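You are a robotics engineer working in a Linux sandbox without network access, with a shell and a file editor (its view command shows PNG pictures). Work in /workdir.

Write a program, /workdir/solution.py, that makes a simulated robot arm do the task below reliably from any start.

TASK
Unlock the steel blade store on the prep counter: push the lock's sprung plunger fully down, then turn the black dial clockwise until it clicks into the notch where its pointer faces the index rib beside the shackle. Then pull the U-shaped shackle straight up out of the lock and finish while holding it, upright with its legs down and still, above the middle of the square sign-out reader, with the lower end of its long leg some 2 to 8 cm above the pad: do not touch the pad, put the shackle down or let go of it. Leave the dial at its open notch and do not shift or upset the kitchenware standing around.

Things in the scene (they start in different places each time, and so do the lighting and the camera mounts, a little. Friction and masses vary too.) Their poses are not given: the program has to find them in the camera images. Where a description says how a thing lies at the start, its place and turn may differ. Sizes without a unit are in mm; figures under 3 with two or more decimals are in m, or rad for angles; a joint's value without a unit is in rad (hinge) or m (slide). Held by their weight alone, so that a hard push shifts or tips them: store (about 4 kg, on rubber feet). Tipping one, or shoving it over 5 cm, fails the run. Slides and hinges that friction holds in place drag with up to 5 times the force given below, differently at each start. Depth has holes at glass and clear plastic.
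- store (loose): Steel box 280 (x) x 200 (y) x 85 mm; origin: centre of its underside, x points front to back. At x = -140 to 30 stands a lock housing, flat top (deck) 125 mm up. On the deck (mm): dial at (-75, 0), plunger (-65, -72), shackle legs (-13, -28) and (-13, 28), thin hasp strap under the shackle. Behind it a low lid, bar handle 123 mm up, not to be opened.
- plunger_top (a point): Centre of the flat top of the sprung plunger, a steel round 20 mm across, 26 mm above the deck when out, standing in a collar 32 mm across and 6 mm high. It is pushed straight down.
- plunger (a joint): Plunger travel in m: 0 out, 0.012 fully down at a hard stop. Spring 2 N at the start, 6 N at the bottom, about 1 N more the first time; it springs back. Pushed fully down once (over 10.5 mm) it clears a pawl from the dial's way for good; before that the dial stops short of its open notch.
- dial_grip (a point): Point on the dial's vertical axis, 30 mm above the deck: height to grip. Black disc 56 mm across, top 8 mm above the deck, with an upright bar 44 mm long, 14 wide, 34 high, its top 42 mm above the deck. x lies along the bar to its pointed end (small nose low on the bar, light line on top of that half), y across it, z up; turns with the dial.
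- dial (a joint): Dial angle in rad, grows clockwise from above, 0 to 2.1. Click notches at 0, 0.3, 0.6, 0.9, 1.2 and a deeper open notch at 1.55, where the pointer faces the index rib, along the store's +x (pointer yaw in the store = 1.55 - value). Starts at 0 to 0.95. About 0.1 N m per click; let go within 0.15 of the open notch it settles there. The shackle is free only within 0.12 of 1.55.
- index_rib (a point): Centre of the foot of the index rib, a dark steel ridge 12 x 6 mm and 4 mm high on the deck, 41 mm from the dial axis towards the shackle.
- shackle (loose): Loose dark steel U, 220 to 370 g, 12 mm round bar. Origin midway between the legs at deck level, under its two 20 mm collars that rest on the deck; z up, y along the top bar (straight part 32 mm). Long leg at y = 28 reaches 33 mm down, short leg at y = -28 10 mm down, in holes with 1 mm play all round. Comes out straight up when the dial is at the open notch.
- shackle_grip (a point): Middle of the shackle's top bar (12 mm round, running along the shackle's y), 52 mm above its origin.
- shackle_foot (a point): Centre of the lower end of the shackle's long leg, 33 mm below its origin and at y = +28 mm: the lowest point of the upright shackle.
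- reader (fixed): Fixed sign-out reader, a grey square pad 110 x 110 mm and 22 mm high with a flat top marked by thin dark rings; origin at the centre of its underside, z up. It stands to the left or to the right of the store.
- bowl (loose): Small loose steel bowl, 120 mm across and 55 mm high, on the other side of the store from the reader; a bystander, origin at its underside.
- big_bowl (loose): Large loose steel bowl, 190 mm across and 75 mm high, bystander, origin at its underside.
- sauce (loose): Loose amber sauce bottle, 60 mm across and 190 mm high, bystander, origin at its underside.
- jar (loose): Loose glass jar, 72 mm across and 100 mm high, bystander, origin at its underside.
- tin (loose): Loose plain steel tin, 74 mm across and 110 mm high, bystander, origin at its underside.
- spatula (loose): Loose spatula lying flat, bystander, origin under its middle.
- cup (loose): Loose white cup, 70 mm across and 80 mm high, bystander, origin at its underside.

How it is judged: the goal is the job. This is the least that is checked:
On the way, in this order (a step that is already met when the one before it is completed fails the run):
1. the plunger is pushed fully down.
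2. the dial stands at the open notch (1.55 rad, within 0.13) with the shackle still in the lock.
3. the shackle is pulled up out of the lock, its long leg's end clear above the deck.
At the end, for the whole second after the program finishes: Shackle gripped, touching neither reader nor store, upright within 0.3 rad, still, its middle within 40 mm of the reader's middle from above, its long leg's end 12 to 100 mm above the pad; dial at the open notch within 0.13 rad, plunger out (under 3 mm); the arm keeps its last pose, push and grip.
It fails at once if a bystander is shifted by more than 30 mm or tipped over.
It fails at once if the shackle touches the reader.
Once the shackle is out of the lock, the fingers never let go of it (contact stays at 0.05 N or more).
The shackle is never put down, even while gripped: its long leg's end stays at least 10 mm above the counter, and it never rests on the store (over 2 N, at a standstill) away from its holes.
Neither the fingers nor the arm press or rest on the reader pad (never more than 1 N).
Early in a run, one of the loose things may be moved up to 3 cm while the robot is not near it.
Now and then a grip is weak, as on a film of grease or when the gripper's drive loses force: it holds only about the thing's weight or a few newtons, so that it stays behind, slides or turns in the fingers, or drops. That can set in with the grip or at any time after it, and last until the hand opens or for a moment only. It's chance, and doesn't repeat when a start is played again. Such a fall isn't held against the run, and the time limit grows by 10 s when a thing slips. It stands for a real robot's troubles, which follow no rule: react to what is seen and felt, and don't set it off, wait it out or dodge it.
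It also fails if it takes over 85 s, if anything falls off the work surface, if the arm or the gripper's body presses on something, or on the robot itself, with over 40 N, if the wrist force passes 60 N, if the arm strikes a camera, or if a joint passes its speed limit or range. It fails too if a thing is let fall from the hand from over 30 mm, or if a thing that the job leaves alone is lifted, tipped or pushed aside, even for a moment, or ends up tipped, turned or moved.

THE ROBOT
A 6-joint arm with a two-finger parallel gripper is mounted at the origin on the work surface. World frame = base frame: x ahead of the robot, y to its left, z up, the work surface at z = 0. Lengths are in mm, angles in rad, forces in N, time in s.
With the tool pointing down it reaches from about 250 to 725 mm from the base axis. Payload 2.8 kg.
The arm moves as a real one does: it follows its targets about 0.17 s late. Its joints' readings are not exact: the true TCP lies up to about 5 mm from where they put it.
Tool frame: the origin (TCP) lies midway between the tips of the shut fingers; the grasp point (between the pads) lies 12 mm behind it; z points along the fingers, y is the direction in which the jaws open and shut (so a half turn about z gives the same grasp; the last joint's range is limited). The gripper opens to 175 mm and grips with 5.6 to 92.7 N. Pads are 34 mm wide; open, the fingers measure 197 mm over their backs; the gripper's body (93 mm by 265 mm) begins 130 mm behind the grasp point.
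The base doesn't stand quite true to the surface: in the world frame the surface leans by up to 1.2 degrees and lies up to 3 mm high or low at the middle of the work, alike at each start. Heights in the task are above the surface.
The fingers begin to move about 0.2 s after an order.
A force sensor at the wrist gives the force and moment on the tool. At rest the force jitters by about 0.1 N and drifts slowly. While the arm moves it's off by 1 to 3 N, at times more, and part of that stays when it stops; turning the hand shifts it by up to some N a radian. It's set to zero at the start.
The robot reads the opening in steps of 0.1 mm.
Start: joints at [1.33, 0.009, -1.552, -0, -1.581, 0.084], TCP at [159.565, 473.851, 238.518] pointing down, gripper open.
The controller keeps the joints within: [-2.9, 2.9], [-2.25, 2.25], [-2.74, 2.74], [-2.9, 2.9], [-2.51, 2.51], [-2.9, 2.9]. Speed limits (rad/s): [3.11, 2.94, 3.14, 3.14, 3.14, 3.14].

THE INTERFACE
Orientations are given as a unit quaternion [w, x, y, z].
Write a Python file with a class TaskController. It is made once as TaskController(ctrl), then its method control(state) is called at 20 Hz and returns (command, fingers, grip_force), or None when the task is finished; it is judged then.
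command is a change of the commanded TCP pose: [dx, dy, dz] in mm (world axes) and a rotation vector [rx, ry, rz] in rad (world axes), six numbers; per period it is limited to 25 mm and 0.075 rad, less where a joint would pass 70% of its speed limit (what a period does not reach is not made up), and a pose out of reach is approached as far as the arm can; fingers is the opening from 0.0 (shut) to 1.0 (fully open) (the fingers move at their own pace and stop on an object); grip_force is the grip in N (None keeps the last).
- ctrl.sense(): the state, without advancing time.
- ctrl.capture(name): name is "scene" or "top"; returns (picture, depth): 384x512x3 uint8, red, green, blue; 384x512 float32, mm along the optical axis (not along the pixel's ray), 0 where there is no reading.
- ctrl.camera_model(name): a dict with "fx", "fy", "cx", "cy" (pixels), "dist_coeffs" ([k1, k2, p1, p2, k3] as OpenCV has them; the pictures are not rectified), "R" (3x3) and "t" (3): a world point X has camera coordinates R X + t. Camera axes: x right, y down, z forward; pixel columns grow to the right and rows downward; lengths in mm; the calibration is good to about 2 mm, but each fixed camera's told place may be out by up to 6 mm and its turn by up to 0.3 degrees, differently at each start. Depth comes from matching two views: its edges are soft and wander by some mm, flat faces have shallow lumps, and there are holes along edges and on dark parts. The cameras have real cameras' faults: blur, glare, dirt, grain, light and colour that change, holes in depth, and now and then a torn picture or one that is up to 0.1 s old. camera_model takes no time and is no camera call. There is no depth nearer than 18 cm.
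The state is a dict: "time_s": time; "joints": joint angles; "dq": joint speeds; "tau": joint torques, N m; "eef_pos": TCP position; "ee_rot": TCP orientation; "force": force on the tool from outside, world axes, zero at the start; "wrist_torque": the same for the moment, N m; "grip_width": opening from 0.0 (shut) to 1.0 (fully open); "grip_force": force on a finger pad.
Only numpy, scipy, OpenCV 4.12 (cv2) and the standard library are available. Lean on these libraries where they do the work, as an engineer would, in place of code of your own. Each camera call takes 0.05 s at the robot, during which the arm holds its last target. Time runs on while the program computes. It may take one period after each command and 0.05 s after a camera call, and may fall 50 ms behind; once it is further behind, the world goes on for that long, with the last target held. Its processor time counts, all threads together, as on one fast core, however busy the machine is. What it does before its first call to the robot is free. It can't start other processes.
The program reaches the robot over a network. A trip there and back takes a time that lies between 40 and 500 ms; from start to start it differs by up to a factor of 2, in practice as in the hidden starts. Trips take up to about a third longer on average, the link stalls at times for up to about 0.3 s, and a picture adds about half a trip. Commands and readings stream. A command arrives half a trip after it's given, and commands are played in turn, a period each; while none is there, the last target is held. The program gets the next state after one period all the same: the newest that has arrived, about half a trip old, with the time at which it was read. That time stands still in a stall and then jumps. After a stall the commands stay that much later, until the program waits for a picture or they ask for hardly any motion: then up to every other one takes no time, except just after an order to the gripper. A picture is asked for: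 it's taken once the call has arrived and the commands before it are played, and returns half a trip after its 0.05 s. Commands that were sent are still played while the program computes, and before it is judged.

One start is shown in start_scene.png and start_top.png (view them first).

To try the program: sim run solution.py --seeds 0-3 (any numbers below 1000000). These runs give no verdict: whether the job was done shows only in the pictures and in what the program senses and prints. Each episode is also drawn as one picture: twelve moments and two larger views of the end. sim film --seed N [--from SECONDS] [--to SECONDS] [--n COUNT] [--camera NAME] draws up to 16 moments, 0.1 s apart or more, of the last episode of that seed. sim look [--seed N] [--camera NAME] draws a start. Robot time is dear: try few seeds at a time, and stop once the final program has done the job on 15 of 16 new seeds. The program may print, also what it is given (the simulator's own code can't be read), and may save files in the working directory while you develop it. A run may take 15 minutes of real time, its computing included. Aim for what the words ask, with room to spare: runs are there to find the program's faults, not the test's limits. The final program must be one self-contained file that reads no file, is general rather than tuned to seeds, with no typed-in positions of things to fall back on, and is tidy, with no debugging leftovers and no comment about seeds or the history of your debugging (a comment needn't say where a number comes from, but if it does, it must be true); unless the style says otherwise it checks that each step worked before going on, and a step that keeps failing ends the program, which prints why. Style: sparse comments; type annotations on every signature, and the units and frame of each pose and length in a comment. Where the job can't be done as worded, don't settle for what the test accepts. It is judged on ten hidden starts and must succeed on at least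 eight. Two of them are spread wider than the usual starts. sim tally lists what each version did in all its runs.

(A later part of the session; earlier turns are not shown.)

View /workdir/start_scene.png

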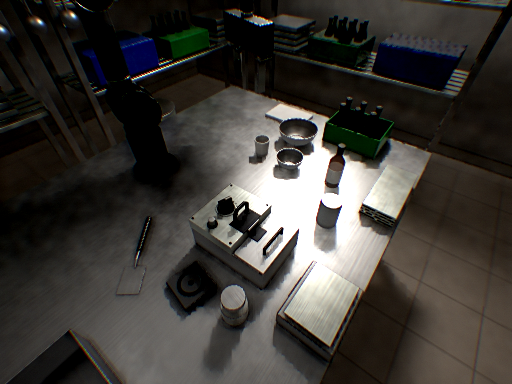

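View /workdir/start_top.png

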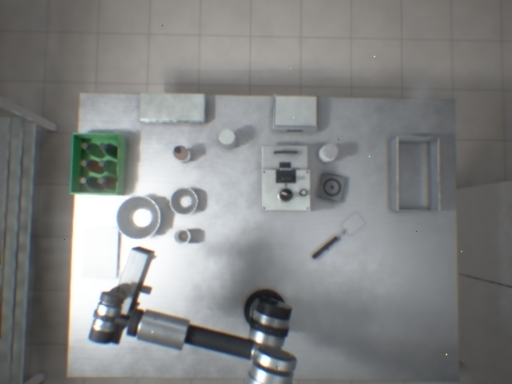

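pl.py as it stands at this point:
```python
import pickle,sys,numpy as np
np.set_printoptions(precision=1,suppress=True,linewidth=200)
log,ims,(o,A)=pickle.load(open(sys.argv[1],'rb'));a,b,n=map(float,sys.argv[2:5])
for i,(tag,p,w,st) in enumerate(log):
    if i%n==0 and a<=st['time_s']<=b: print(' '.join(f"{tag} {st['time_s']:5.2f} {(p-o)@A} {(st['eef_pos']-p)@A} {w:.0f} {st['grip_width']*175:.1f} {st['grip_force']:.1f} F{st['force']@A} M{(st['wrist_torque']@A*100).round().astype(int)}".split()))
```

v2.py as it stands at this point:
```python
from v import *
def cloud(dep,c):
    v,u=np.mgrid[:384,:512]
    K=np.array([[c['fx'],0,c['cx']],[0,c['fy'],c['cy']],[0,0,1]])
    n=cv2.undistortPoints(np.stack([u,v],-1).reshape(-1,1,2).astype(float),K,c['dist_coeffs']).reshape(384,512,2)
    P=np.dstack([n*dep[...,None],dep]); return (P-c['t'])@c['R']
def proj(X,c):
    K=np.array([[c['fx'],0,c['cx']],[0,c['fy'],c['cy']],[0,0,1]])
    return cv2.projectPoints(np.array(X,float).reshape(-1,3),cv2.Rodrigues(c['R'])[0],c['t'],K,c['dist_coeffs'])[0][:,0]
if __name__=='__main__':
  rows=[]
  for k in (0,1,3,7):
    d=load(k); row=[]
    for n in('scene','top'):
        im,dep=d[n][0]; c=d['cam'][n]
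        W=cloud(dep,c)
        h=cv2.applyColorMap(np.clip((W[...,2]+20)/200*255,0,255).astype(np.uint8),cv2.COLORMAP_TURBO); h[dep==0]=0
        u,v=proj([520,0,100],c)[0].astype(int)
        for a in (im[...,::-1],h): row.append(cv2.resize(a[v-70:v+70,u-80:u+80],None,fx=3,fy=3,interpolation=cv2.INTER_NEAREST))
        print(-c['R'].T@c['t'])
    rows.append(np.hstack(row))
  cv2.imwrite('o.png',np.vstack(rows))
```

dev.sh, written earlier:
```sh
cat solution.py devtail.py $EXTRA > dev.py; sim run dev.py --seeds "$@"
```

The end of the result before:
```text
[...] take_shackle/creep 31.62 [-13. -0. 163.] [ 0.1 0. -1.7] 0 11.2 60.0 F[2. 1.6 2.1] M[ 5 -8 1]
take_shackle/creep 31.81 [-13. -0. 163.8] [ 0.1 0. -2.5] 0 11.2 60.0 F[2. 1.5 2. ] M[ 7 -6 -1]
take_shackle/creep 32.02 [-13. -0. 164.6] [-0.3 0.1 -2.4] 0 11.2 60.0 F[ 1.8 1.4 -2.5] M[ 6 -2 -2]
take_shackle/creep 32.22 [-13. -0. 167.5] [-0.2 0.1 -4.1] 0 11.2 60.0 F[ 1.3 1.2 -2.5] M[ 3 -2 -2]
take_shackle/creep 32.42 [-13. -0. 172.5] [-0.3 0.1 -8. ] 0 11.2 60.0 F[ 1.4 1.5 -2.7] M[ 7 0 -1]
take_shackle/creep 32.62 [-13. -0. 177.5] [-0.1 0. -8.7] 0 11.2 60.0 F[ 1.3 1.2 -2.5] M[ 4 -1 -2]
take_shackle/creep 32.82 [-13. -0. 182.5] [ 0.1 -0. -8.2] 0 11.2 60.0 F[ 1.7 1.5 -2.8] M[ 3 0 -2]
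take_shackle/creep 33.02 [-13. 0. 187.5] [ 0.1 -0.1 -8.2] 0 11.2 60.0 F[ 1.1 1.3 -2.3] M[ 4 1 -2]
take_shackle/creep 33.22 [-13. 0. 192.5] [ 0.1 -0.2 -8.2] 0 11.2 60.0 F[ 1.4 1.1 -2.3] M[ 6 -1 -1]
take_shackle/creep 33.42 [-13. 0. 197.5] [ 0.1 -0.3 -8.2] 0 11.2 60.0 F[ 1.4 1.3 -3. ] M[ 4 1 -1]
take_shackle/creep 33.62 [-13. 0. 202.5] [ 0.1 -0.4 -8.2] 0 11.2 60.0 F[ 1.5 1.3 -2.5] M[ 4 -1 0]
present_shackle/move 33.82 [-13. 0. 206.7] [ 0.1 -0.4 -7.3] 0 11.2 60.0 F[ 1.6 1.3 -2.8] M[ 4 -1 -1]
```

```bash
cd /workdir; sh dev.sh 4-11 | grep -v -e drawn -e survey
```

```text
seed 4: ran (44.2 s, 0.21 s of it while the program computed)
  peaks (forces smoothed over 0.04 s; joint_speed as a share of its limit): {'wrist_N': 16.41, 'joint_speed': 0.41}
  printed:
      approach ->4.3s peakF 3 w 0.5 dial 0.36 yaw 0.27 [537.  -17.8   4.4] rd [ 510.  -431.2   34.1]
       shift [ 0.   0.  -4.1]
      press_plunger ->13.0s peakF 17 w 0.5 
       shift [ 0. -0.  0.]
       shift [1.3 0.  0. ]
      feel_plunger ->21.0s peakF 15 w 52.1 
      turn_dial ->28.7s peakF 14 w 32.2 
      take_shackle ->36.1s peakF 4 w 11.2 
    Done: the shackle is held over the reader.
      present_shackle ->42.3s peakF 4 w 11.2 
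       data/r26149018.pkl
seed 5: ran (43.64 s, 0.23 s of it while the program computed)
  peaks (forces smoothed over 0.04 s; joint_speed as a share of its limit): {'wrist_N': 15.75, 'joint_speed': 0.41}
  printed:
      approach ->4.5s peakF 4 w 0.5 dial 0.08 yaw -0.15 [599.3 -16.5   6.1] rd [ 587.6 -265.8   33. ]
       shift [ 0.   0.  -5.6]
      press_plunger ->13.3s peakF 16 w 0.5 
       shift [0.  1.4 0. ]
       shift [-1.6  0.   0. ]
      feel_plunger ->21.1s peakF 14 w 53.3 
      turn_dial ->29.5s peakF 5 w 32.8 
      take_shackle ->36.7s peakF 3 w 11.2 
    Done: the shackle is held over the reader.
      present_shackle ->41.9s peakF 4 w 11.2 
       data/r26148830.pkl
seed 6: ran (48.53 s, 0.28 s of it while the program computed)
  peaks (forces smoothed over 0.04 s; joint_speed as a share of its limit): {'wrist_N': 22.98, 'joint_speed': 0.43}
  printed:
      approach ->4.7s peakF 3 w 0.5 dial 0.57 yaw 0.35 [552.2 -89.6   6.8] rd [532.6 301.7  18.9]
       shift [ 0.   0.  -5.3]
      press_plunger ->13.3s peakF 15 w 0.5 
       shift [0.  2.7 0. ]
       shift [0. 0. 0.]
      feel_plunger ->21.1s peakF 11 w 52.7 
      turn_dial ->28.3s peakF 9 w 33.2 
    Trying again: the shackle stayed behind.
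      take_shackle ->40.8s peakF 19 w 11.2 
    Done: the shackle is held over the reader.
      present_shackle ->46.7s peakF 5 w 11.2 
       data/r26148973.pkl
seed 7: ran (42.78 s, 0.28 s of it while the program computed)
  peaks (forces smoothed over 0.04 s; joint_speed as a share of its limit): {'wrist_N': 17.47, 'joint_speed': 0.42}
  printed:
      approach ->3.8s peakF 3 w 0.5 dial 0.74 yaw -0.20 [575.7 148.8   3.6] rd [412.9 359.7  19.9]
       shift [ 0.   0.  -6.1]
      press_plunger ->12.9s peakF 18 w 0.5 
       shift [ 0. -0.  0.]
       shift [-1.4  0.   0. ]
      feel_plunger ->20.9s peakF 9 w 53.2 
      turn_dial ->28.3s peakF 6 w 33.1 
      take_shackle ->35.6s peakF 4 w 11.2 
    Done: the shackle is held over the reader.
      present_shackle ->40.7s peakF 4 w 11.2 
       data/r26149172.pkl
seed 8: ran (43.57 s, 0.23 s of it while the program computed)
  peaks (forces smoothed over 0.04 s; joint_speed as a share of its limit): {'wrist_N': 13.75, 'joint_speed': 0.43}
  printed:
      approach ->4.1s peakF 5 w 0.5 dial 0.55 yaw -0.04 [601.1 143.4   1.8] rd [509.5 341.1  20.5]
       shift [ 0.   0.  -4.2]
      press_plunger ->12.8s peakF 14 w 0.5 
       shift [0.  1.2 0. ]
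       shift [-5.  0.  0.]
      feel_plunger ->20.8s peakF 14 w 53.2 
      turn_dial ->29.4s peakF 19 w 32.2 
      take_shackle ->36.8s peakF 4 w 11.2 
    Done: the shackle is held over the reader.
      present_shackle ->41.5s peakF 5 w 11.2 
       data/r26196487.pkl
seed 9: ran (42.57 s, 0.33 s of it while the program computed)
  peaks (forces smoothed over 0.04 s; joint_speed as a share of its limit): {'wrist_N': 15.54, 'joint_speed': 0.43}
  printed:
      approach ->4.3s peakF 3 w 0.5 dial 0.68 yaw 0.16 [601.8 -42.6   9.7] rd [ 402.1 -304.1   35.6]
       shift [ 0.   0.  -8.5]
      press_plunger ->13.3s peakF 16 w 0.5 
       shift [ 0.  -0.6  0. ]
       shift [-3.  0.  0.]
      feel_plunger ->21.0s peakF 18 w 53.5 
      turn_dial ->28.2s peakF 4 w 33.1 
      take_shackle ->35.3s peakF 4 w 11.2 
    Done: the shackle is held over the reader.
      present_shackle ->40.7s peakF 4 w 11.2 
       data/r26198112.pkl
seed 10: ran (42.34 s, 0.4 s of it while the program computed)
  peaks (forces smoothed over 0.04 s; joint_speed as a share of its limit): {'wrist_N': 15.56, 'joint_speed': 0.42}
  printed:
      approach ->3.9s peakF 2 w 0.5 dial 0.29 yaw -0.25 [543.9  47.    4.3] rd [621.4 288.7  23.4]
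       shift [ 0.   0.  -4.5]
      press_plunger ->12.5s peakF 16 w 0.5 
       shift [ 0.  -2.3  0. ]
       shift [-2.4  0.   0. ]
      feel_plunger ->20.4s peakF 14 w 53.5 
      turn_dial ->28.2s peakF 8 w 33.7 
      take_shackle ->35.4s peakF 3 w 11.2 
    Done: the shackle is held over the reader.
      present_shackle ->40.5s peakF 4 w 11.2 
       data/r26203000.pkl
seed 11: ran (45.25 s, 0.33 s of it while the program computed)
  peaks (forces smoothed over 0.04 s; joint_speed as a share of its limit): {'wrist_N': 16.56, 'joint_speed': 0.42}
  printed:
      approach ->4.3s peakF 2 w 0.5 dial 0.03 yaw -0.23 [619.5  40.9   6.8] rd [421.7 348.5  22.3]
       shift [ 0.   0.  -7.7]
      press_plunger ->13.5s peakF 17 w 0.5 
       shift [0.  3.9 0. ]
       shift [1.2 0.  0. ]
      feel_plunger ->21.7s peakF 15 w 52.4 
      turn_dial ->30.1s peakF 6 w 32.2 
      take_shackle ->37.5s peakF 3 w 11.2 
    Done: the shackle is held over the reader.
      present_shackle ->43.3s peakF 3 w 11.2 
       data/r26227912.pkl
8 run
```

```bash
cd /workdir; python3 pl.py data/r26148973.pkl 32.3 38.5 1; python3 pl.py data/r26196487.pkl 23.5 30 4; sim tally
cat > cr.py <<'E'
import pickle,sys,glob
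from v2 import *
out=[]
for f in sys.argv[1:]:
    log,ims,(o,A)=pickle.load(open(f,'rb'));t,tag,c,m,im,dep=ims[-2]
    u,v=proj(log[-1][3]['eef_pos'],m)[0].astype(int);im=np.pad(im,((60,60),(60,60),(0,0)))
    out.append(cv2.resize((255*(im[v:v+120,u:u+120,::-1]/255)**.6).astype(np.uint8),None,fx=4,fy=4,interpolation=cv2.INTER_CUBIC))
while len(out)%4: out.append(out[0]*0)
cv2.imwrite('o.png',np.vstack([np.hstack(out[i:i+4]) for i in range(0,len(out),4)]))
E
python3 cr.py data/r*.pkl
```

View /workdir/o.png

```text
take_shackle/close/wait 32.32 [-13. 0. 161.] [0.5 0.6 0.5] 0 36.1 0.0 F[-1.8 0.7 0.4] M[8 3 0]
take_shackle/close/wait 32.36 [-13. 0. 161.] [0.4 0.5 0.4] 0 36.1 0.0 F[-1.8 0.8 0.5] M[ 7 2 -1]
take_shackle/close/wait 32.42 [-13. 0. 161.] [0.3 0.4 0.4] 0 36.1 0.0 F[-1.7 0.8 0.4] M[ 7 4 -3]
take_shackle/close/wait 32.46 [-13. 0. 161.] [0.3 0.3 0.4] 0 36.1 0.0 F[-1.6 1. 0.5] M[9 2 0]
take_shackle/close/wait 32.51 [-13. 0. 161.] [0.2 0.2 0.4] 0 36.1 0.0 F[-1.7 0.8 0.3] M[ 8 3 -1]
take_shackle/close/pause/wait 32.56 [-13. 0. 161.] [0.2 0.2 0.4] 0 31.8 0.0 F[-1.6 0.9 0.3] M[8 3 1]
take_shackle/close/pause/wait 32.62 [-13. 0. 161.] [0.1 0.1 0.4] 0 20.4 0.0 F[-1.7 1. 0.2] M[8 4 0]
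take_shackle/close/pause/wait 32.67 [-13. 0. 161.] [0.2 0.1 0.4] 0 11.2 60.1 F[-1.8 0.8 0.3] M[ 7 13 -3]
take_shackle/close/pause/wait 32.72 [-13. 0. 161.] [0.2 0.1 0.4] 0 11.2 60.0 F[-1.5 1.2 0.8] M[17 -1 0]
take_shackle/close/pause/wait 32.74 [-13. 0. 161.] [0.2 0.1 0.4] 0 11.2 60.0 F[-1.4 1.2 0.8] M[17 -1 2]
take_shackle/close/pause/wait 32.82 [-13. 0. 161.] [0.2 0.1 0.3] 0 11.2 60.0 F[-1.4 1.2 0.8] M[17 -1 1]
take_shackle/close/pause/wait 32.87 [-13. 0. 161.] [0.2 0.1 0.3] 0 11.4 30.4 F[-1.5 0.7 0.7] M[ 0 3 -1]
take_shackle/close/pause/wait 32.92 [-13. 0. 161.] [0.1 0.1 0.3] 0 11.6 25.1 F[-1.5 0.9 2.3] M[ 6 4 -3]
take_shackle/close/pause/wait 32.96 [-13. 0. 161.] [0.2 0.1 0.3] 0 11.6 24.6 F[-1.6 0.8 2.3] M[ 7 1 -2]
take_shackle/close/pause/wait 33.00 [-13. 0. 161.] [0.1 0.1 0.3] 0 11.6 24.5 F[-1.6 0.9 2.3] M[ 4 3 -3]
take_shackle/creep 33.06 [-13. 0. 161.2] [0.2 0.1 0.1] 0 11.6 24.5 F[-1.6 0.8 2.2] M[ 6 2 -3]
take_shackle/creep 33.11 [-13. 0. 161.4] [ 0.2 0.1 -0.1] 0 11.6 24.5 F[-1.5 0.7 2.3] M[ 6 3 -3]
take_shackle/creep 33.17 [-13. 0. 161.6] [ 0.2 0.1 -0.3] 0 11.6 24.5 F[-1.7 0.8 2.3] M[ 8 2 -1]
take_shackle/creep 33.21 [-13. 0. 161.8] [ 0.2 0. -0.5] 0 11.6 24.5 F[-1.6 0.8 2.3] M[ 7 2 -3]
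take_shackle/creep 33.25 [-13. 0. 162.] [ 0.2 0.1 -0.7] 0 11.6 24.5 F[-1.7 0.9 2.3] M[ 6 0 -2]
take_shackle/creep 33.31 [-13. 0. 162.2] [ 0.2 0.1 -0.9] 0 11.6 24.5 F[-1.6 0.8 2.2] M[ 7 3 -3]
take_shackle/creep 33.37 [-13. 0. 162.4] [ 0.2 0.1 -1.1] 0 11.6 24.5 F[-1.6 0.8 2.3] M[ 8 2 -2]
take_shackle/creep 33.40 [-13. 0. 162.6] [ 0.2 0.1 -1.3] 0 11.6 24.5 F[-1.6 0.9 2.4] M[ 7 2 -5]
take_shackle/creep 33.46 [-13. 0. 162.8] [ 0.2 0.1 -1.5] 0 11.6 24.5 F[-1.6 0.8 2.4] M[ 5 1 -2]
take_shackle/creep 33.51 [-13. 0. 163.] [ 0.2 0. -1.7] 0 11.6 24.5 F[-1.6 0.8 2.3] M[ 7 2 -4]
take_shackle/creep 33.57 [-13. 0. 163.2] [ 0.2 0.1 -1.9] 0 11.6 24.5 F[-1.6 0.9 2.3] M[ 6 3 -2]
take_shackle/creep 33.61 [-13. 0. 163.4] [ 0.2 0.1 -2.1] 0 11.6 24.5 F[-1.6 0.8 2.4] M[ 6 2 -3]
take_shackle/creep 33.67 [-13. 0. 163.6] [ 0.2 0.1 -2.3] 0 11.6 24.5 F[-1.6 0.8 2.4] M[ 5 2 -3]
take_shackle/creep 33.72 [-13. 0. 163.8] [ 0.2 0.1 -2.5] 0 11.6 24.5 F[-1.4 0.7 1.1] M[ 2 -3 -1]
take_shackle/creep 33.77 [-13. 0. 164.] [-0. 0.1 -2.6] 0 11.6 24.5 F[-1.3 0.8 -2.3] M[ 6 -1 -3]
take_shackle/creep 33.82 [-13. 0. 164.2] [-0.3 0.2 -2.6] 0 11.6 24.5 F[-1.6 0.4 -2.2] M[ 2 -2 -3]
take_shackle/creep 33.86 [-13. 0. 164.4] [-0.3 0.3 -2.6] 0 11.6 24.5 F[-1.4 0.4 -2.1] M[ 5 0 -3]
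take_shackle/creep 33.88 [-13. 0. 164.6] [-0.3 0.3 -2.6] 0 11.6 24.5 F[-1.4 0.4 -2.1] M[ 5 2 -6]
take_shackle/creep 33.94 [-13. 0. 164.8] [-0.2 0.2 -2.3] 0 11.6 24.5 F[-1.3 0.7 -1.9] M[8 0 0]
take_shackle/creep 34.00 [-13. 0. 165.] [-0.2 0.2 -2.2] 0 11.6 24.5 F[-1.4 0.9 -1.9] M[ 6 2 -1]
take_shackle/creep 34.03 [-13. 0. 166.2] [-0.2 0.2 -3.2] 0 11.6 24.5 F[-1.5 0.7 -2.2] M[ 8 3 -2]
take_shackle/creep 34.12 [-13. 0. 167.5] [-0.1 0.1 -4. ] 0 11.6 24.5 F[-1.3 0.6 -2.3] M[ 6 4 -3]
take_shackle/creep 34.15 [-13. 0. 168.7] [-0.2 0.1 -5.2] 0 11.6 24.5 F[-1.3 0.6 -2.3] M[8 4 0]
take_shackle/creep 34.21 [-13. 0. 170.] [-0.1 0.1 -6.2] 0 11.6 24.5 F[-1.3 0.6 -2.5] M[10 3 -1]
take_shackle/creep 34.27 [-13. 0. 171.2] [-0.2 0.1 -7.1] 0 11.6 24.5 F[-1. 0.5 -2.8] M[6 0 0]
take_shackle/creep 34.32 [-13. 0. 172.5] [-0.2 0.1 -7.9] 0 11.6 24.5 F[-1.1 0.6 -3. ] M[ 6 -1 -1]
take_shackle/creep 34.36 [-13. 0. 173.7] [-0.2 0.1 -8.6] 0 11.6 24.5 F[-1.2 0.7 -3. ] M[ 7 -3 1]
take_shackle/creep 34.40 [-13. 0. 175.] [-0.3 0.1 -9. ] 0 11.6 24.5 F[-0.9 0.8 -3. ] M[ 7 -2 2]
take_shackle/creep 34.46 [-13. 0. 176.2] [-0.2 0.1 -8.8] 0 11.6 24.5 F[-1.3 0.8 -2.9] M[ 8 3 -1]
take_shackle/creep 34.52 [-13. 0. 177.5] [-0.2 0. -8.4] 0 11.6 24.5 F[-1.7 0.5 -3.2] M[ 6 4 -1]
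take_shackle/creep 34.55 [-13. 0. 178.7] [-0.1 -0. -8.7] 0 11.6 24.5 F[-1.3 1. -3.1] M[ 9 4 -1]
take_shackle/creep 34.62 [-13. 0. 180.] [-0.1 -0.1 -8. ] 0 11.6 24.5 F[-1.6 0.9 -3. ] M[10 9 1]
take_shackle/creep 34.67 [-13. 0. 181.2] [-0.1 -0.1 -7.9] 0 11.6 24.5 F[-1.5 1.1 -3.2] M[ 8 9 -1]
take_shackle/creep 34.71 [-13. 0. 182.5] [-0.1 -0.2 -8.1] 0 11.6 24.5 F[-1.7 1. -2.7] M[9 9 1]
take_shackle/creep 34.77 [-13. 0. 183.7] [ 0. -0.3 -7.6] 0 11.2 24.9 F[-2.6 0.4 4.2] M[ 3 26 -2]
take_shackle/creep 34.81 [-13. 0. 185.] [ 0.2 -0.4 -7.1] 0 9.8 25.6 F[-4.3 0.7 18. ] M[ 8 68 -5]
take_shackle/open/wait 34.87 [-13. 0. 185.] [ 0.9 -0.8 -3.7] 36 3.7 6.8 F[-2.9 1.3 11.8] M[14 49 -7]
take_shackle/open/wait 34.92 [-13. 0. 185.] [ 1.2 -0.9 -2.6] 36 1.4 1.3 F[-1.5 0.6 1.9] M[ 9 24 0]
take_shackle/open/wait 34.94 [-13. 0. 185.] [ 0.9 -0.8 -2.5] 36 0.8 1.2 F[-2. 0.8 1.8] M[ 9 25 0]
take_shackle/open/wait 35.01 [-13. 0. 185.] [ 0.3 -0.5 -2. ] 36 0.4 0.0 F[-1.9 0.5 -0.2] M[8 7 0]
take_shackle/open/wait 35.06 [-13. 0. 185.] [ 0.1 -0.5 -1.3] 36 0.4 0.0 F[-1.7 0.8 0.2] M[ 9 6 -2]
take_shackle/open/wait 35.11 [-13. 0. 185.] [ 0.1 -0.5 -0.5] 36 0.4 0.0 F[-1.4 0.8 0.2] M[ 8 6 -2]
take_shackle/open/wait 35.17 [-13. 0. 185.] [ 0.1 -0.5 0.1] 36 0.4 0.0 F[-1.5 1. 0. ] M[ 8 5 -1]
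take_shackle/open/wait 35.21 [-13. 0. 185.] [ 0. -0.5 0.3] 36 2.3 0.0 F[-1.4 1. -0. ] M[ 9 5 -2]
take_shackle/open/wait 35.26 [-13. 0. 185.] [-0. -0.5 0.4] 36 10.7 0.0 F[-1.6 0.8 -0.2] M[ 9 4 -1]
take_shackle/open/wait 35.31 [-13. 0. 185.] [-0.1 -0.4 0.4] 36 21.9 0.0 F[-1.5 0.9 -0.1] M[10 6 -1]
take_shackle/open/wait 35.35 [-13. 0. 185.] [-0.1 -0.4 0.4] 36 29.9 0.0 F[-1.5 0.9 -0.3] M[ 9 6 -2]
take_shackle/hover/move 35.41 [-13. 0. 185.8] [-0.1 -0.4 -0.3] 36 34.3 0.0 F[-1.6 0.9 -0.3] M[10 5 0]
take_shackle/hover/move 35.46 [-13. 0. 188.] [-0.2 -0.4 -2.5] 36 35.4 0.0 F[-1.5 1. -0.3] M[9 3 1]
take_shackle/hover/move 35.50 [-13. 0. 191.] [-0.2 -0.4 -5.5] 36 35.8 0.0 F[-1.4 1. -0.3] M[10 5 -1]
take_shackle/hover/move 35.57 [-13. 0. 194.] [-0.1 -0.4 -8.5] 36 35.9 0.0 F[-1.5 0.9 -0.4] M[9 5 0]
take_shackle/hover/move 35.61 [-13. 0. 196.2] [ -0.1 -0.4 -10.7] 36 35.9 0.0 F[-1.5 0.8 -0.5] M[ 9 5 -2]
take_shackle/hover/move 35.64 [-13. 0. 197.] [ -0.1 -0.3 -11.4] 36 36.1 0.0 F[-1.6 0.8 -0.6] M[ 8 4 -3]
take_shackle/hover/move 35.72 [-13. 0. 197.] [ -0.3 -0.2 -10.4] 36 36.1 0.0 F[-1.6 0.7 -0.7] M[9 5 0]
take_shackle/hover/move 35.76 [-13. 0. 197.] [-0.4 -0.2 -9.3] 36 36.1 0.0 F[-1.5 0.8 -0.6] M[10 5 -1]
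take_shackle/hover/move 35.81 [-13. 0. 197.] [-0.4 -0.3 -7.4] 36 36.1 0.0 F[-1.8 0.6 -0.6] M[ 9 5 -3]
take_shackle/hover/move 35.87 [-13. 0. 197.] [-0.3 -0.4 -5. ] 36 36.1 0.0 F[-1.4 0.9 -0.3] M[8 3 0]
take_shackle/lower/move 35.90 [-13. 0. 196.7] [-0.1 -0.4 -3.4] 36 36.1 0.0 F[-1.4 0.9 0.4] M[9 2 0]
take_shackle/lower/move 35.97 [-13. 0. 195.8] [ 0.1 -0.4 -0.5] 36 36.1 0.0 F[-1.5 0.9 0.1] M[ 8 2 -1]
take_shackle/lower/move 36.01 [-13. 0. 194.3] [ 0.1 -0.3 1.6] 36 36.1 0.0 F[-1.5 0.8 -0. ] M[10 6 -1]
take_shackle/lower/move 36.07 [-13. 0. 192.3] [ 0.1 -0.1 4.2] 36 36.1 0.0 F[-1.8 1.1 -0. ] M[10 5 0]
take_shackle/lower/move 36.10 [-13. 0. 189.8] [ 0.1 -0.1 6.8] 36 36.1 0.0 F[-1.7 1. 0.1] M[10 4 1]
take_shackle/lower/move 36.17 [-13. 0. 187.] [0.1 0. 9.7] 36 36.1 0.0 F[-1.6 0.9 -0.1] M[ 8 4 -2]
take_shackle/lower/move 36.21 [-13. 0. 183.9] [ 0.1 0.1 12.8] 36 36.1 0.0 F[-1.6 0.9 -0.1] M[ 7 5 -2]
take_shackle/lower/move 36.25 [-13. 0. 180.7] [ 0.1 0.1 16.1] 36 36.1 0.0 F[-1.6 0.8 -0.2] M[8 5 0]
take_shackle/lower/move 36.31 [-13. 0. 177.3] [-0. 0.1 19.1] 36 36.1 0.0 F[-2.1 0.9 0.6] M[ 9 10 -1]
take_shackle/lower/move 36.36 [-13. 0. 174.1] [ 0.1 0.1 21.1] 36 36.1 0.0 F[-1.3 0.6 0.3] M[ 8 7 -2]
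take_shackle/lower/move 36.40 [-13. 0. 171.] [ 0.3 0.1 22.5] 36 36.1 0.0 F[-1.4 0.5 0.1] M[ 6 2 -2]
take_shackle/lower/move 36.40 [-13. 0. 168.2] [ 0.3 0.1 25.3] 36 36.1 0.0 F[-1.4 0.5 0.1] M[ 6 2 -2]
take_shackle/lower/move 36.40 [-13. 0. 165.7] [ 0.3 0.1 27.8] 36 36.1 0.0 F[-1.4 0.5 0.1] M[ 6 2 -2]
take_shackle/lower/move 36.40 [-13. 0. 163.7] [ 0.3 0.1 29.8] 36 36.1 0.0 F[-1.4 0.5 0.1] M[ 6 2 -2]
take_shackle/lower/move 36.61 [-13. 0. 162.2] [ 0.2 0.4 20.5] 36 36.1 0.0 F[-1.9 0.6 -0.6] M[ 9 6 -1]
take_shackle/lower/move 36.64 [-13. 0. 161.3] [ 0.1 0.5 20.1] 36 36.1 0.0 F[-1.3 0.6 -0.2] M[ 9 5 -2]
take_shackle/lower/move 36.72 [-13. 0. 161.] [ 0.1 0.5 18.6] 36 36.1 0.0 F[-1.4 0.8 0.3] M[ 7 3 -1]
take_shackle/lower/wait 36.74 [-13. 0. 161.] [ 0.2 0.4 18.1] 36 36.1 0.0 F[-1.4 0.7 0.4] M[ 7 4 -3]
take_shackle/lower/wait 36.82 [-13. 0. 161.] [ 0.7 0.3 15.9] 36 36.1 0.0 F[-1.6 0.5 0.4] M[ 7 4 -3]
take_shackle/lower/wait 36.87 [-13. 0. 161.] [ 0.7 0.3 13.5] 36 36.1 0.0 F[-1.4 0.7 0.1] M[ 8 2 -2]
take_shackle/lower/wait 36.92 [-13. 0. 161.] [ 0.6 0.5 10.8] 36 36.1 0.0 F[-1.8 1.1 0.2] M[10 2 -1]
take_shackle/lower/wait 36.94 [-13. 0. 161.] [0.5 0.6 9.4] 36 36.1 0.0 F[-1.8 1.3 0.4] M[ 7 2 -2]
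take_shackle/lower/wait 37.01 [-13. 0. 161.] [0.3 0.7 6. ] 36 36.1 0.0 F[-1.6 0.6 0. ] M[ 7 5 -2]
take_shackle/lower/wait 37.06 [-13. 0. 161.] [0.2 0.8 3.9] 36 36.1 0.0 F[-1.9 0.6 -0.1] M[ 8 3 -2]
take_shackle/lower/wait 37.11 [-13. 0. 161.] [0.2 0.9 2.4] 36 36.1 0.0 F[-2. 0.7 -0.4] M[11 4 -1]
take_shackle/lower/settle/wait 37.17 [-13. 0. 161.] [0.2 0.9 1.3] 36 36.1 0.0 F[-1.8 0.7 -0.1] M[ 7 5 -2]
take_shackle/lower/settle/wait 37.21 [-13. 0. 161.] [0.3 0.8 0.9] 36 36.1 0.0 F[-1.6 0.8 -0.3] M[ 6 3 -2]
take_shackle/lower/mean_force 37.26 [-13. 0. 161.] [0.4 0.8 0.7] 36 36.1 0.0 F[-1.6 0.6 -0.2] M[ 6 6 -1]
take_shackle/lower/mean_force 37.31 [-13. 0. 161.] [0.5 0.8 0.6] 36 36.1 0.0 F[-1.6 0.6 -0.3] M[ 8 4 -3]
take_shackle/lower/mean_force 37.37 [-13. 0. 161.] [0.6 0.7 0.5] 36 36.1 0.0 F[-1.5 0.4 -0.3] M[ 9 7 -3]
take_shackle/lower/mean_force 37.41 [-13. 0. 161.] [0.6 0.8 0.5] 36 36.1 0.0 F[-1.6 0.5 -0.2] M[ 7 5 -3]
take_shackle/close/wait 37.45 [-13. 0. 161.] [0.5 0.8 0.5] 0 36.1 0.0 F[-1.6 0.5 -0.2] M[ 8 5 -2]
take_shackle/close/wait 37.52 [-13. 0. 161.] [0.5 0.7 0.4] 0 36.1 0.0 F[-1.7 0.6 -0.2] M[ 8 5 -2]
take_shackle/close/wait 37.55 [-13. 0. 161.] [0.5 0.6 0.4] 0 36.1 0.0 F[-1.8 0.6 -0.1] M[ 9 5 -2]
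take_shackle/close/wait 37.61 [-13. 0. 161.] [0.4 0.5 0.4] 0 36.1 0.0 F[-1.7 0.7 0. ] M[ 8 3 -2]
take_shackle/close/wait 37.65 [-13. 0. 161.] [0.3 0.4 0.4] 0 36.1 0.0 F[-1.7 0.6 0.1] M[ 7 6 -3]
take_shackle/close/wait 37.72 [-13. 0. 161.] [0.3 0.3 0.3] 0 36.1 0.0 F[-1.8 0.5 -0.2] M[ 6 5 -2]
take_shackle/close/wait 37.77 [-13. 0. 161.] [0.2 0.3 0.3] 0 36.1 0.0 F[-1.7 0.5 -0.2] M[ 7 5 -2]
take_shackle/close/wait 37.80 [-13. 0. 161.] [0.2 0.2 0.3] 0 35.1 0.0 F[-1.7 0.5 -0.1] M[10 5 -1]
take_shackle/close/pause/wait 37.83 [-13. 0. 161.] [0.2 0.2 0.3] 0 30.5 0.0 F[-1.6 0.5 -0.3] M[ 7 6 -2]
take_shackle/close/pause/wait 37.92 [-13. 0. 161.] [0.2 0.2 0.3] 0 12.7 0.0 F[-1.7 0.5 -0.3] M[ 7 4 -4]
take_shackle/close/pause/wait 37.97 [-13. 0. 161.] [0.2 0.2 0.3] 0 11.2 60.0 F[-1.5 0.8 0. ] M[15 -1 0]
take_shackle/close/pause/wait 38.02 [-13. 0. 161.] [0.2 0.2 0.3] 0 11.2 60.0 F[-1.5 0.9 0. ] M[15 -2 -2]
take_shackle/close/pause/wait 38.06 [-13. 0. 161.] [0.2 0.2 0.3] 0 11.2 60.0 F[-1.4 0.8 0. ] M[15 -1 -3]
take_shackle/close/pause/wait 38.11 [-13. 0. 161.] [0.2 0.2 0.3] 0 11.2 60.0 F[-1.4 0.8 0. ] M[14 -1 -2]
take_shackle/close/pause/wait 38.15 [-13. 0. 161.] [0.2 0.2 0.3] 0 11.2 60.0 F[-1.4 0.8 -0. ] M[14 0 -3]
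take_shackle/creep 38.20 [-13. 0. 161.2] [0.2 0.2 0.1] 0 11.2 60.0 F[-1.4 0.8 0. ] M[14 -1 -2]
take_shackle/creep 38.27 [-13. 0. 161.4] [ 0.2 0.2 -0.1] 0 11.2 60.0 F[-1.4 0.8 -0.1] M[14 -3 -3]
take_shackle/creep 38.32 [-13. 0. 161.6] [ 0.2 0.2 -0.3] 0 11.2 60.0 F[-1.3 0.8 0. ] M[14 0 -4]
take_shackle/creep 38.36 [-13. 0. 161.8] [ 0.2 0.2 -0.5] 0 11.2 60.0 F[-1.4 0.8 -0.1] M[14 -3 -4]
take_shackle/creep 38.41 [-13. 0. 162.] [ 0.2 0.2 -0.7] 0 11.2 60.0 F[-1.4 0.9 0. ] M[14 -1 -2]
take_shackle/creep 38.47 [-13. 0. 162.2] [ 0.2 0.2 -0.9] 0 11.2 60.0 F[-1.5 0.8 -0. ] M[15 0 -2]
turn_dial/lower/wait 23.50 [-75. -0. 143.] [-0.2 0.5 14.2] 44 43.9 0.0 F[-0.1 0.8 0.1] M[ 5 3 -1]
turn_dial/lower/wait 23.70 [-75. -0. 143.] [-0.3 0.7 4.8] 44 43.9 0.0 F[-0.9 1. 0. ] M[ 5 2 -3]
turn_dial/lower/settle/wait 23.90 [-75. -0. 143.] [-0.2 0.8 0.9] 44 43.9 0.0 F[-0.6 0.7 0. ] M[ 4 3 -3]
turn_dial/lower/mean_force 24.09 [-75. -0. 143.] [-0. 0.8 0.5] 44 43.9 0.0 F[-0.5 0.6 0.3] M[4 3 0]
turn_dial/close/wait 24.28 [-75. -0. 143.] [0.1 0.3 0.4] 0 43.9 0.0 F[-0.6 0.8 0.1] M[4 3 0]
turn_dial/close/wait 24.48 [-75. -0. 143.] [0.1 0.2 0.4] 0 43.9 0.0 F[-0.6 0.7 0.1] M[ 5 2 -2]
turn_dial/close/pause/wait 24.68 [-75. -0. 143.] [-0.3 0.2 0.3] 0 14.7 12.8 F[-15.8 9.7 5.2] M[215 373 -28]
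turn_dial 24.89 [-75. 0. 143.] [-0.4 0.1 0.2] 0 13.9 22.0 F[-8.7 4.5 7.1] M[121 244 -5]
turn_dial 25.09 [-75.2 0.1 143.1] [-0.3 0.1 0. ] 0 13.9 22.0 F[-8.7 4.5 7.2] M[121 243 -6]
turn_dial 25.29 [-75.3 0.1 143.3] [-0.1 0. -0.1] 0 13.9 22.0 F[-8.6 4.5 7.3] M[119 242 -2]
turn_dial 25.50 [-75.5 0.2 143.4] [ 0. -0. -0.2] 0 13.9 22.0 F[-8.3 4.9 6.9] M[117 236 -2]
turn_dial 25.67 [-75.6 0.2 143.5] [ 0.1 -0.1 -0.3] 0 13.9 22.0 F[-7.9 4. 7.1] M[ 96 226 9]
turn_dial 25.89 [-75.7 0.2 143.6] [ 0.3 -0.2 -0.4] 0 13.9 22.0 F[-7.1 4. 8.1] M[ 84 189 4]
turn_dial 26.06 [-75.8 0.3 143.8] [ 0.4 -0.2 -0.6] 0 13.9 22.0 F[-6.2 3.2 8.1] M[ 63 169 0]
turn_dial 26.29 [-75.8 0.3 143.9] [ 0.4 -0.2 -0.7] 0 13.9 22.0 F[-5.1 2.1 8.7] M[ 22 130 5]
turn_dial 26.49 [-75.9 0.3 144. ] [ 0.5 -0.2 -0.8] 0 13.9 22.0 F[-4.3 2.3 8.4] M[ -5 118 2]
turn_dial 26.68 [-75.9 0.2 144.1] [ 0.6 -0.3 -1. ] 0 13.9 22.0 F[-4.5 2.4 8.5] M[ 0 116 -2]
turn_dial 26.86 [-76. 0.3 144.3] [ 0.6 -0.3 -1.1] 0 13.9 22.0 F[-4.7 2.8 7.9] M[-10 124 5]
turn_dial 27.10 [-76. 0.3 144.4] [ 0.7 -0.4 -1.2] 0 13.9 22.0 F[-5. 2.4 7.8] M[-14 129 -3]
turn_dial 27.30 [-76.1 0.3 144.5] [ 0.8 -0.4 -1.4] 0 13.9 22.0 F[-4.8 2.6 7. ] M[-27 131 -5]
turn_dial/settle/wait 27.48 [-76.1 0.3 144.5] [ 0.8 -0.5 -1.3] 0 13.9 22.0 F[-5.3 2.7 7.7] M[-29 140 -8]
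turn_dial/settle/wait 27.69 [-76.1 0.3 144.5] [ 0.8 -0.5 -1.4] 0 13.9 22.0 F[-5.3 2.3 7.5] M[-42 143 -3]
turn_dial/settle/wait 27.89 [-76.1 0.3 144.5] [ 0.8 -0.5 -1.4] 0 13.9 22.0 F[-5.8 2.6 7.5] M[-30 151 0]
turn_dial/settle/wait 28.07 [-76.1 0.3 144.5] [ 0.7 -0.5 -1.4] 0 13.9 22.0 F[-5.7 2.6 7.6] M[-30 152 -4]
turn_dial/settle/wait 28.29 [-76.1 0.3 144.5] [ 0.8 -0.5 -1.4] 0 13.9 22.0 F[-5.7 2.6 7.5] M[-31 153 -3]
turn_dial/settle/wait 28.48 [-76.1 0.3 144.5] [ 0.8 -0.5 -1.4] 0 13.9 22.0 F[-5.7 2.5 7.5] M[-32 153 -3]
turn_dial/settle/wait 28.69 [-76.1 0.3 144.5] [ 0.8 -0.5 -1.3] 0 13.9 22.0 F[-5.7 2.6 7.5] M[-31 149 -3]
turn_dial/open/wait 28.88 [-76.1 0.3 144.5] [ 0.7 -0.5 -1.4] 34 13.9 22.0 F[-5.8 2.5 7.5] M[-30 149 -2]
turn_dial/open/wait 29.09 [-76.1 0.3 144.5] [ 0.8 -0.5 -1.4] 34 13.9 22.0 F[-5.7 2.6 7.5] M[-31 152 -2]
turn_dial/open/wait 29.29 [-76.1 0.3 144.5] [ 0.8 -0.5 -1.4] 34 15.8 0.0 F[-1.5 3.7 -0.1] M[ 5 5 -4]
take_shackle/hover/move 29.50 [-76.1 0.3 147.5] [ 0.6 -0.6 -4.4] 34 33.6 0.0 F[-1.5 3.4 -0.3] M[ 5 2 -5]
take_shackle/hover/move 29.68 [-76.1 0.3 167.6] [ 1. -0.6 -23.4] 34 34.0 0.0 F[-1.2 3.3 0.2] M[ 7 1 -4]
take_shackle/hover/move 29.89 [-76.1 0.3 190.4] [ -1.6 -1.3 -42.1] 34 34.0 0.0 F[-1.4 3. -1.1] M[ 7 2 -4]
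version 1, grab.py: 8 runs, on seeds 0-7; peak wrist force 0 N, highest fall 0 mm, largest shift of a thing to be left alone 0 mm
version 2, exp1.py: 1 runs, on seeds 3; peak wrist force 37 N, highest fall 0 mm, largest shift of a thing to be left alone 0 mm
version 3, dev.py: 12 runs, on seeds 0-11; peak wrist force 23 N, highest fall 0 mm, largest shift of a thing to be left alone 0 mm
The program as it stands hasn't run.
```

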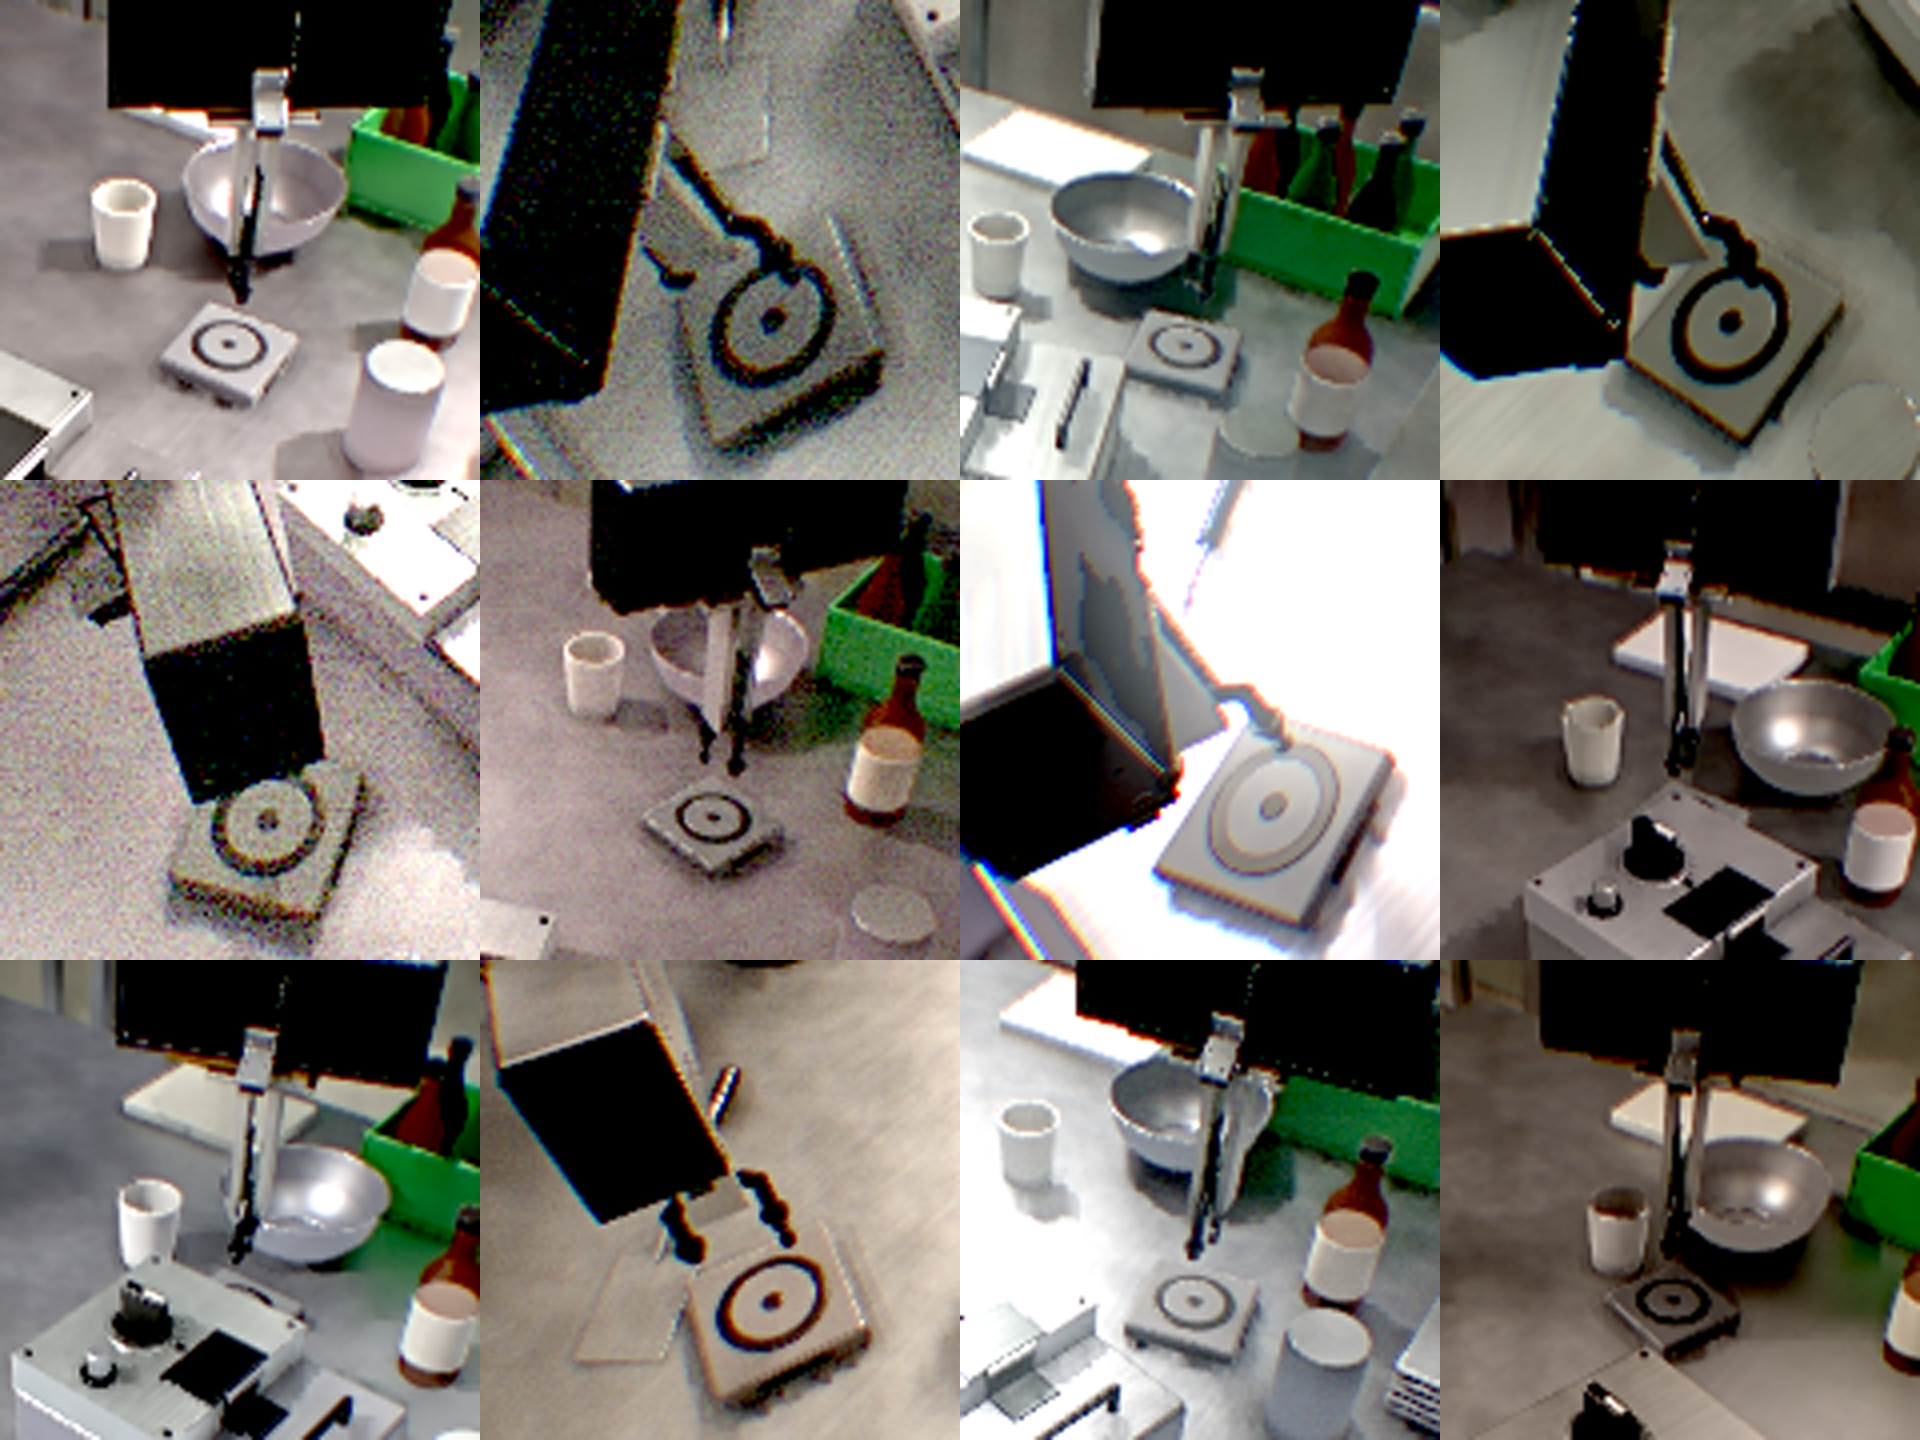

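```bash
cd /workdir; cat > scan.py <<'E'
import pickle,sys,numpy as np
for f in sys.argv[1:]:
    log,ims,(o,A)=pickle.load(open(f,'rb'))
    g=lambda k:[(st['grip_force'],st['force'][2],st['grip_width']*175) for tag,p,w,st in log if k(tag)]
    d=np.array(g(lambda t:t=='turn_dial'));p=np.array(g(lambda t:t.startswith('present') or t.startswith('take_shackle/creep')));z=np.array(g(lambda t:t=='take_shackle/lower/mean_force'))
    print(f,'dial pad',d[:,0].min().round(1),'shackle pad',p[:,0].min().round(1),'w',p[:,2].min().round(1),p[:,2].max().round(1),'weight',(z[-4:,1].mean()-p[-6:,1].mean()).round(1), 'Fz range',(z[-4:,1].mean()-p[-100:,1]).min().round(1),(z[-4:,1].mean()-p[-100:,1]).max().round(1))
E
python3 scan.py data/r*.pkl
```

```text
data/r26082896.pkl dial pad 22.0 shackle pad 60.0 w 11.2 11.2 weight 3.1 Fz range 2.0 4.5
data/r26082919.pkl dial pad 22.0 shackle pad 30.3 w 11.2 11.4 weight 3.0 Fz range 1.1 4.0
data/r26082922.pkl dial pad 22.0 shackle pad 60.0 w 11.2 11.2 weight 2.2 Fz range 0.6 3.5
data/r26082938.pkl dial pad 22.0 shackle pad 60.0 w 11.2 11.2 weight 2.9 Fz range 1.0 3.9
data/r26148830.pkl dial pad 22.0 shackle pad 60.0 w 11.2 11.2 weight 2.4 Fz range 0.7 4.2
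data/r26148973.pkl dial pad 22.0 shackle pad 24.5 w 9.8 11.6 weight 3.3 Fz range 1.9 4.2
data/r26149018.pkl dial pad 22.0 shackle pad 60.0 w 11.2 11.2 weight 2.5 Fz range 0.8 4.0
data/r26149172.pkl dial pad 22.0 shackle pad 30.2 w 11.2 11.4 weight 3.8 Fz range 2.1 4.6
data/r26196487.pkl dial pad 22.0 shackle pad 60.0 w 11.2 11.2 weight 3.0 Fz range 1.3 4.4
data/r26198112.pkl dial pad 22.0 shackle pad 60.0 w 11.2 11.2 weight 2.1 Fz range 1.2 3.3
data/r26203000.pkl dial pad 22.0 shackle pad 60.0 w 11.2 11.2 weight 2.2 Fz range 0.4 3.3
data/r26227912.pkl dial pad 22.0 shackle pad 60.0 w 11.2 11.2 weight 2.3 Fz range 1.2 3.5
```

```bash
cd /workdir; for f in 26082919 26149172; do echo $f; python3 pl.py data/r$f.pkl 31 50 1 | awk '{print}' | python3 -c "
import sys,re
L=sys.stdin.read().splitlines();prev=None
for i,l in enumerate(L):
    v=float(l.split(' F[')[0].split()[-1])
    if prev is not None and abs(v-prev)>.5: print(l)
    prev=v
"; done
```

```text
26082919
take_shackle/close/pause/wait 34.58 [-13. 0. 161.] [0.1 0.1 0.4] 0 11.3 59.9 F[ 0.7 -0. -0.2] M[ 8 -9 25]
take_shackle/creep 35.08 [-13. 0. 162.6] [ 0.1 0.1 -1.3] 0 11.4 32.9 F[0.1 0. 0.5] M[ 5 2 -2]
take_shackle/creep 35.13 [-13. 0. 162.8] [ 0.1 0.1 -1.5] 0 11.4 30.6 F[0.1 0.2 0.4] M[5 2 0]
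26149172
take_shackle/close/pause/wait 32.82 [-13. -0. 161.] [0.1 0.1 0.3] 0 11.2 60.0 F[-0.7 -0.2 0.9] M[-2 8 2]
present_shackle/move 39.74 [-201.2 174.2 146.6] [-0.5 1. 38.3] 0 11.2 48.8 F[-0.9 0.2 -2.7] M[ 3 2 -1]
present_shackle/move 39.79 [-201.2 174.2 145.5] [-0.6 1. 33. ] 0 11.4 32.0 F[-0.7 -0.3 -3.3] M[ 3 4 -2]
present_shackle/move 39.83 [-201.2 174.2 145.1] [-0.7 1. 29.2] 0 11.4 30.7 F[-0.5 -0.2 -3.3] M[4 6 1]
present_shackle/settle/wait 40.05 [-201.2 174.2 145.1] [-0.7 0.5 8.2] 0 11.2 60.0 F[-0.3 0.2 -3.5] M[ 4 5 -1]
```

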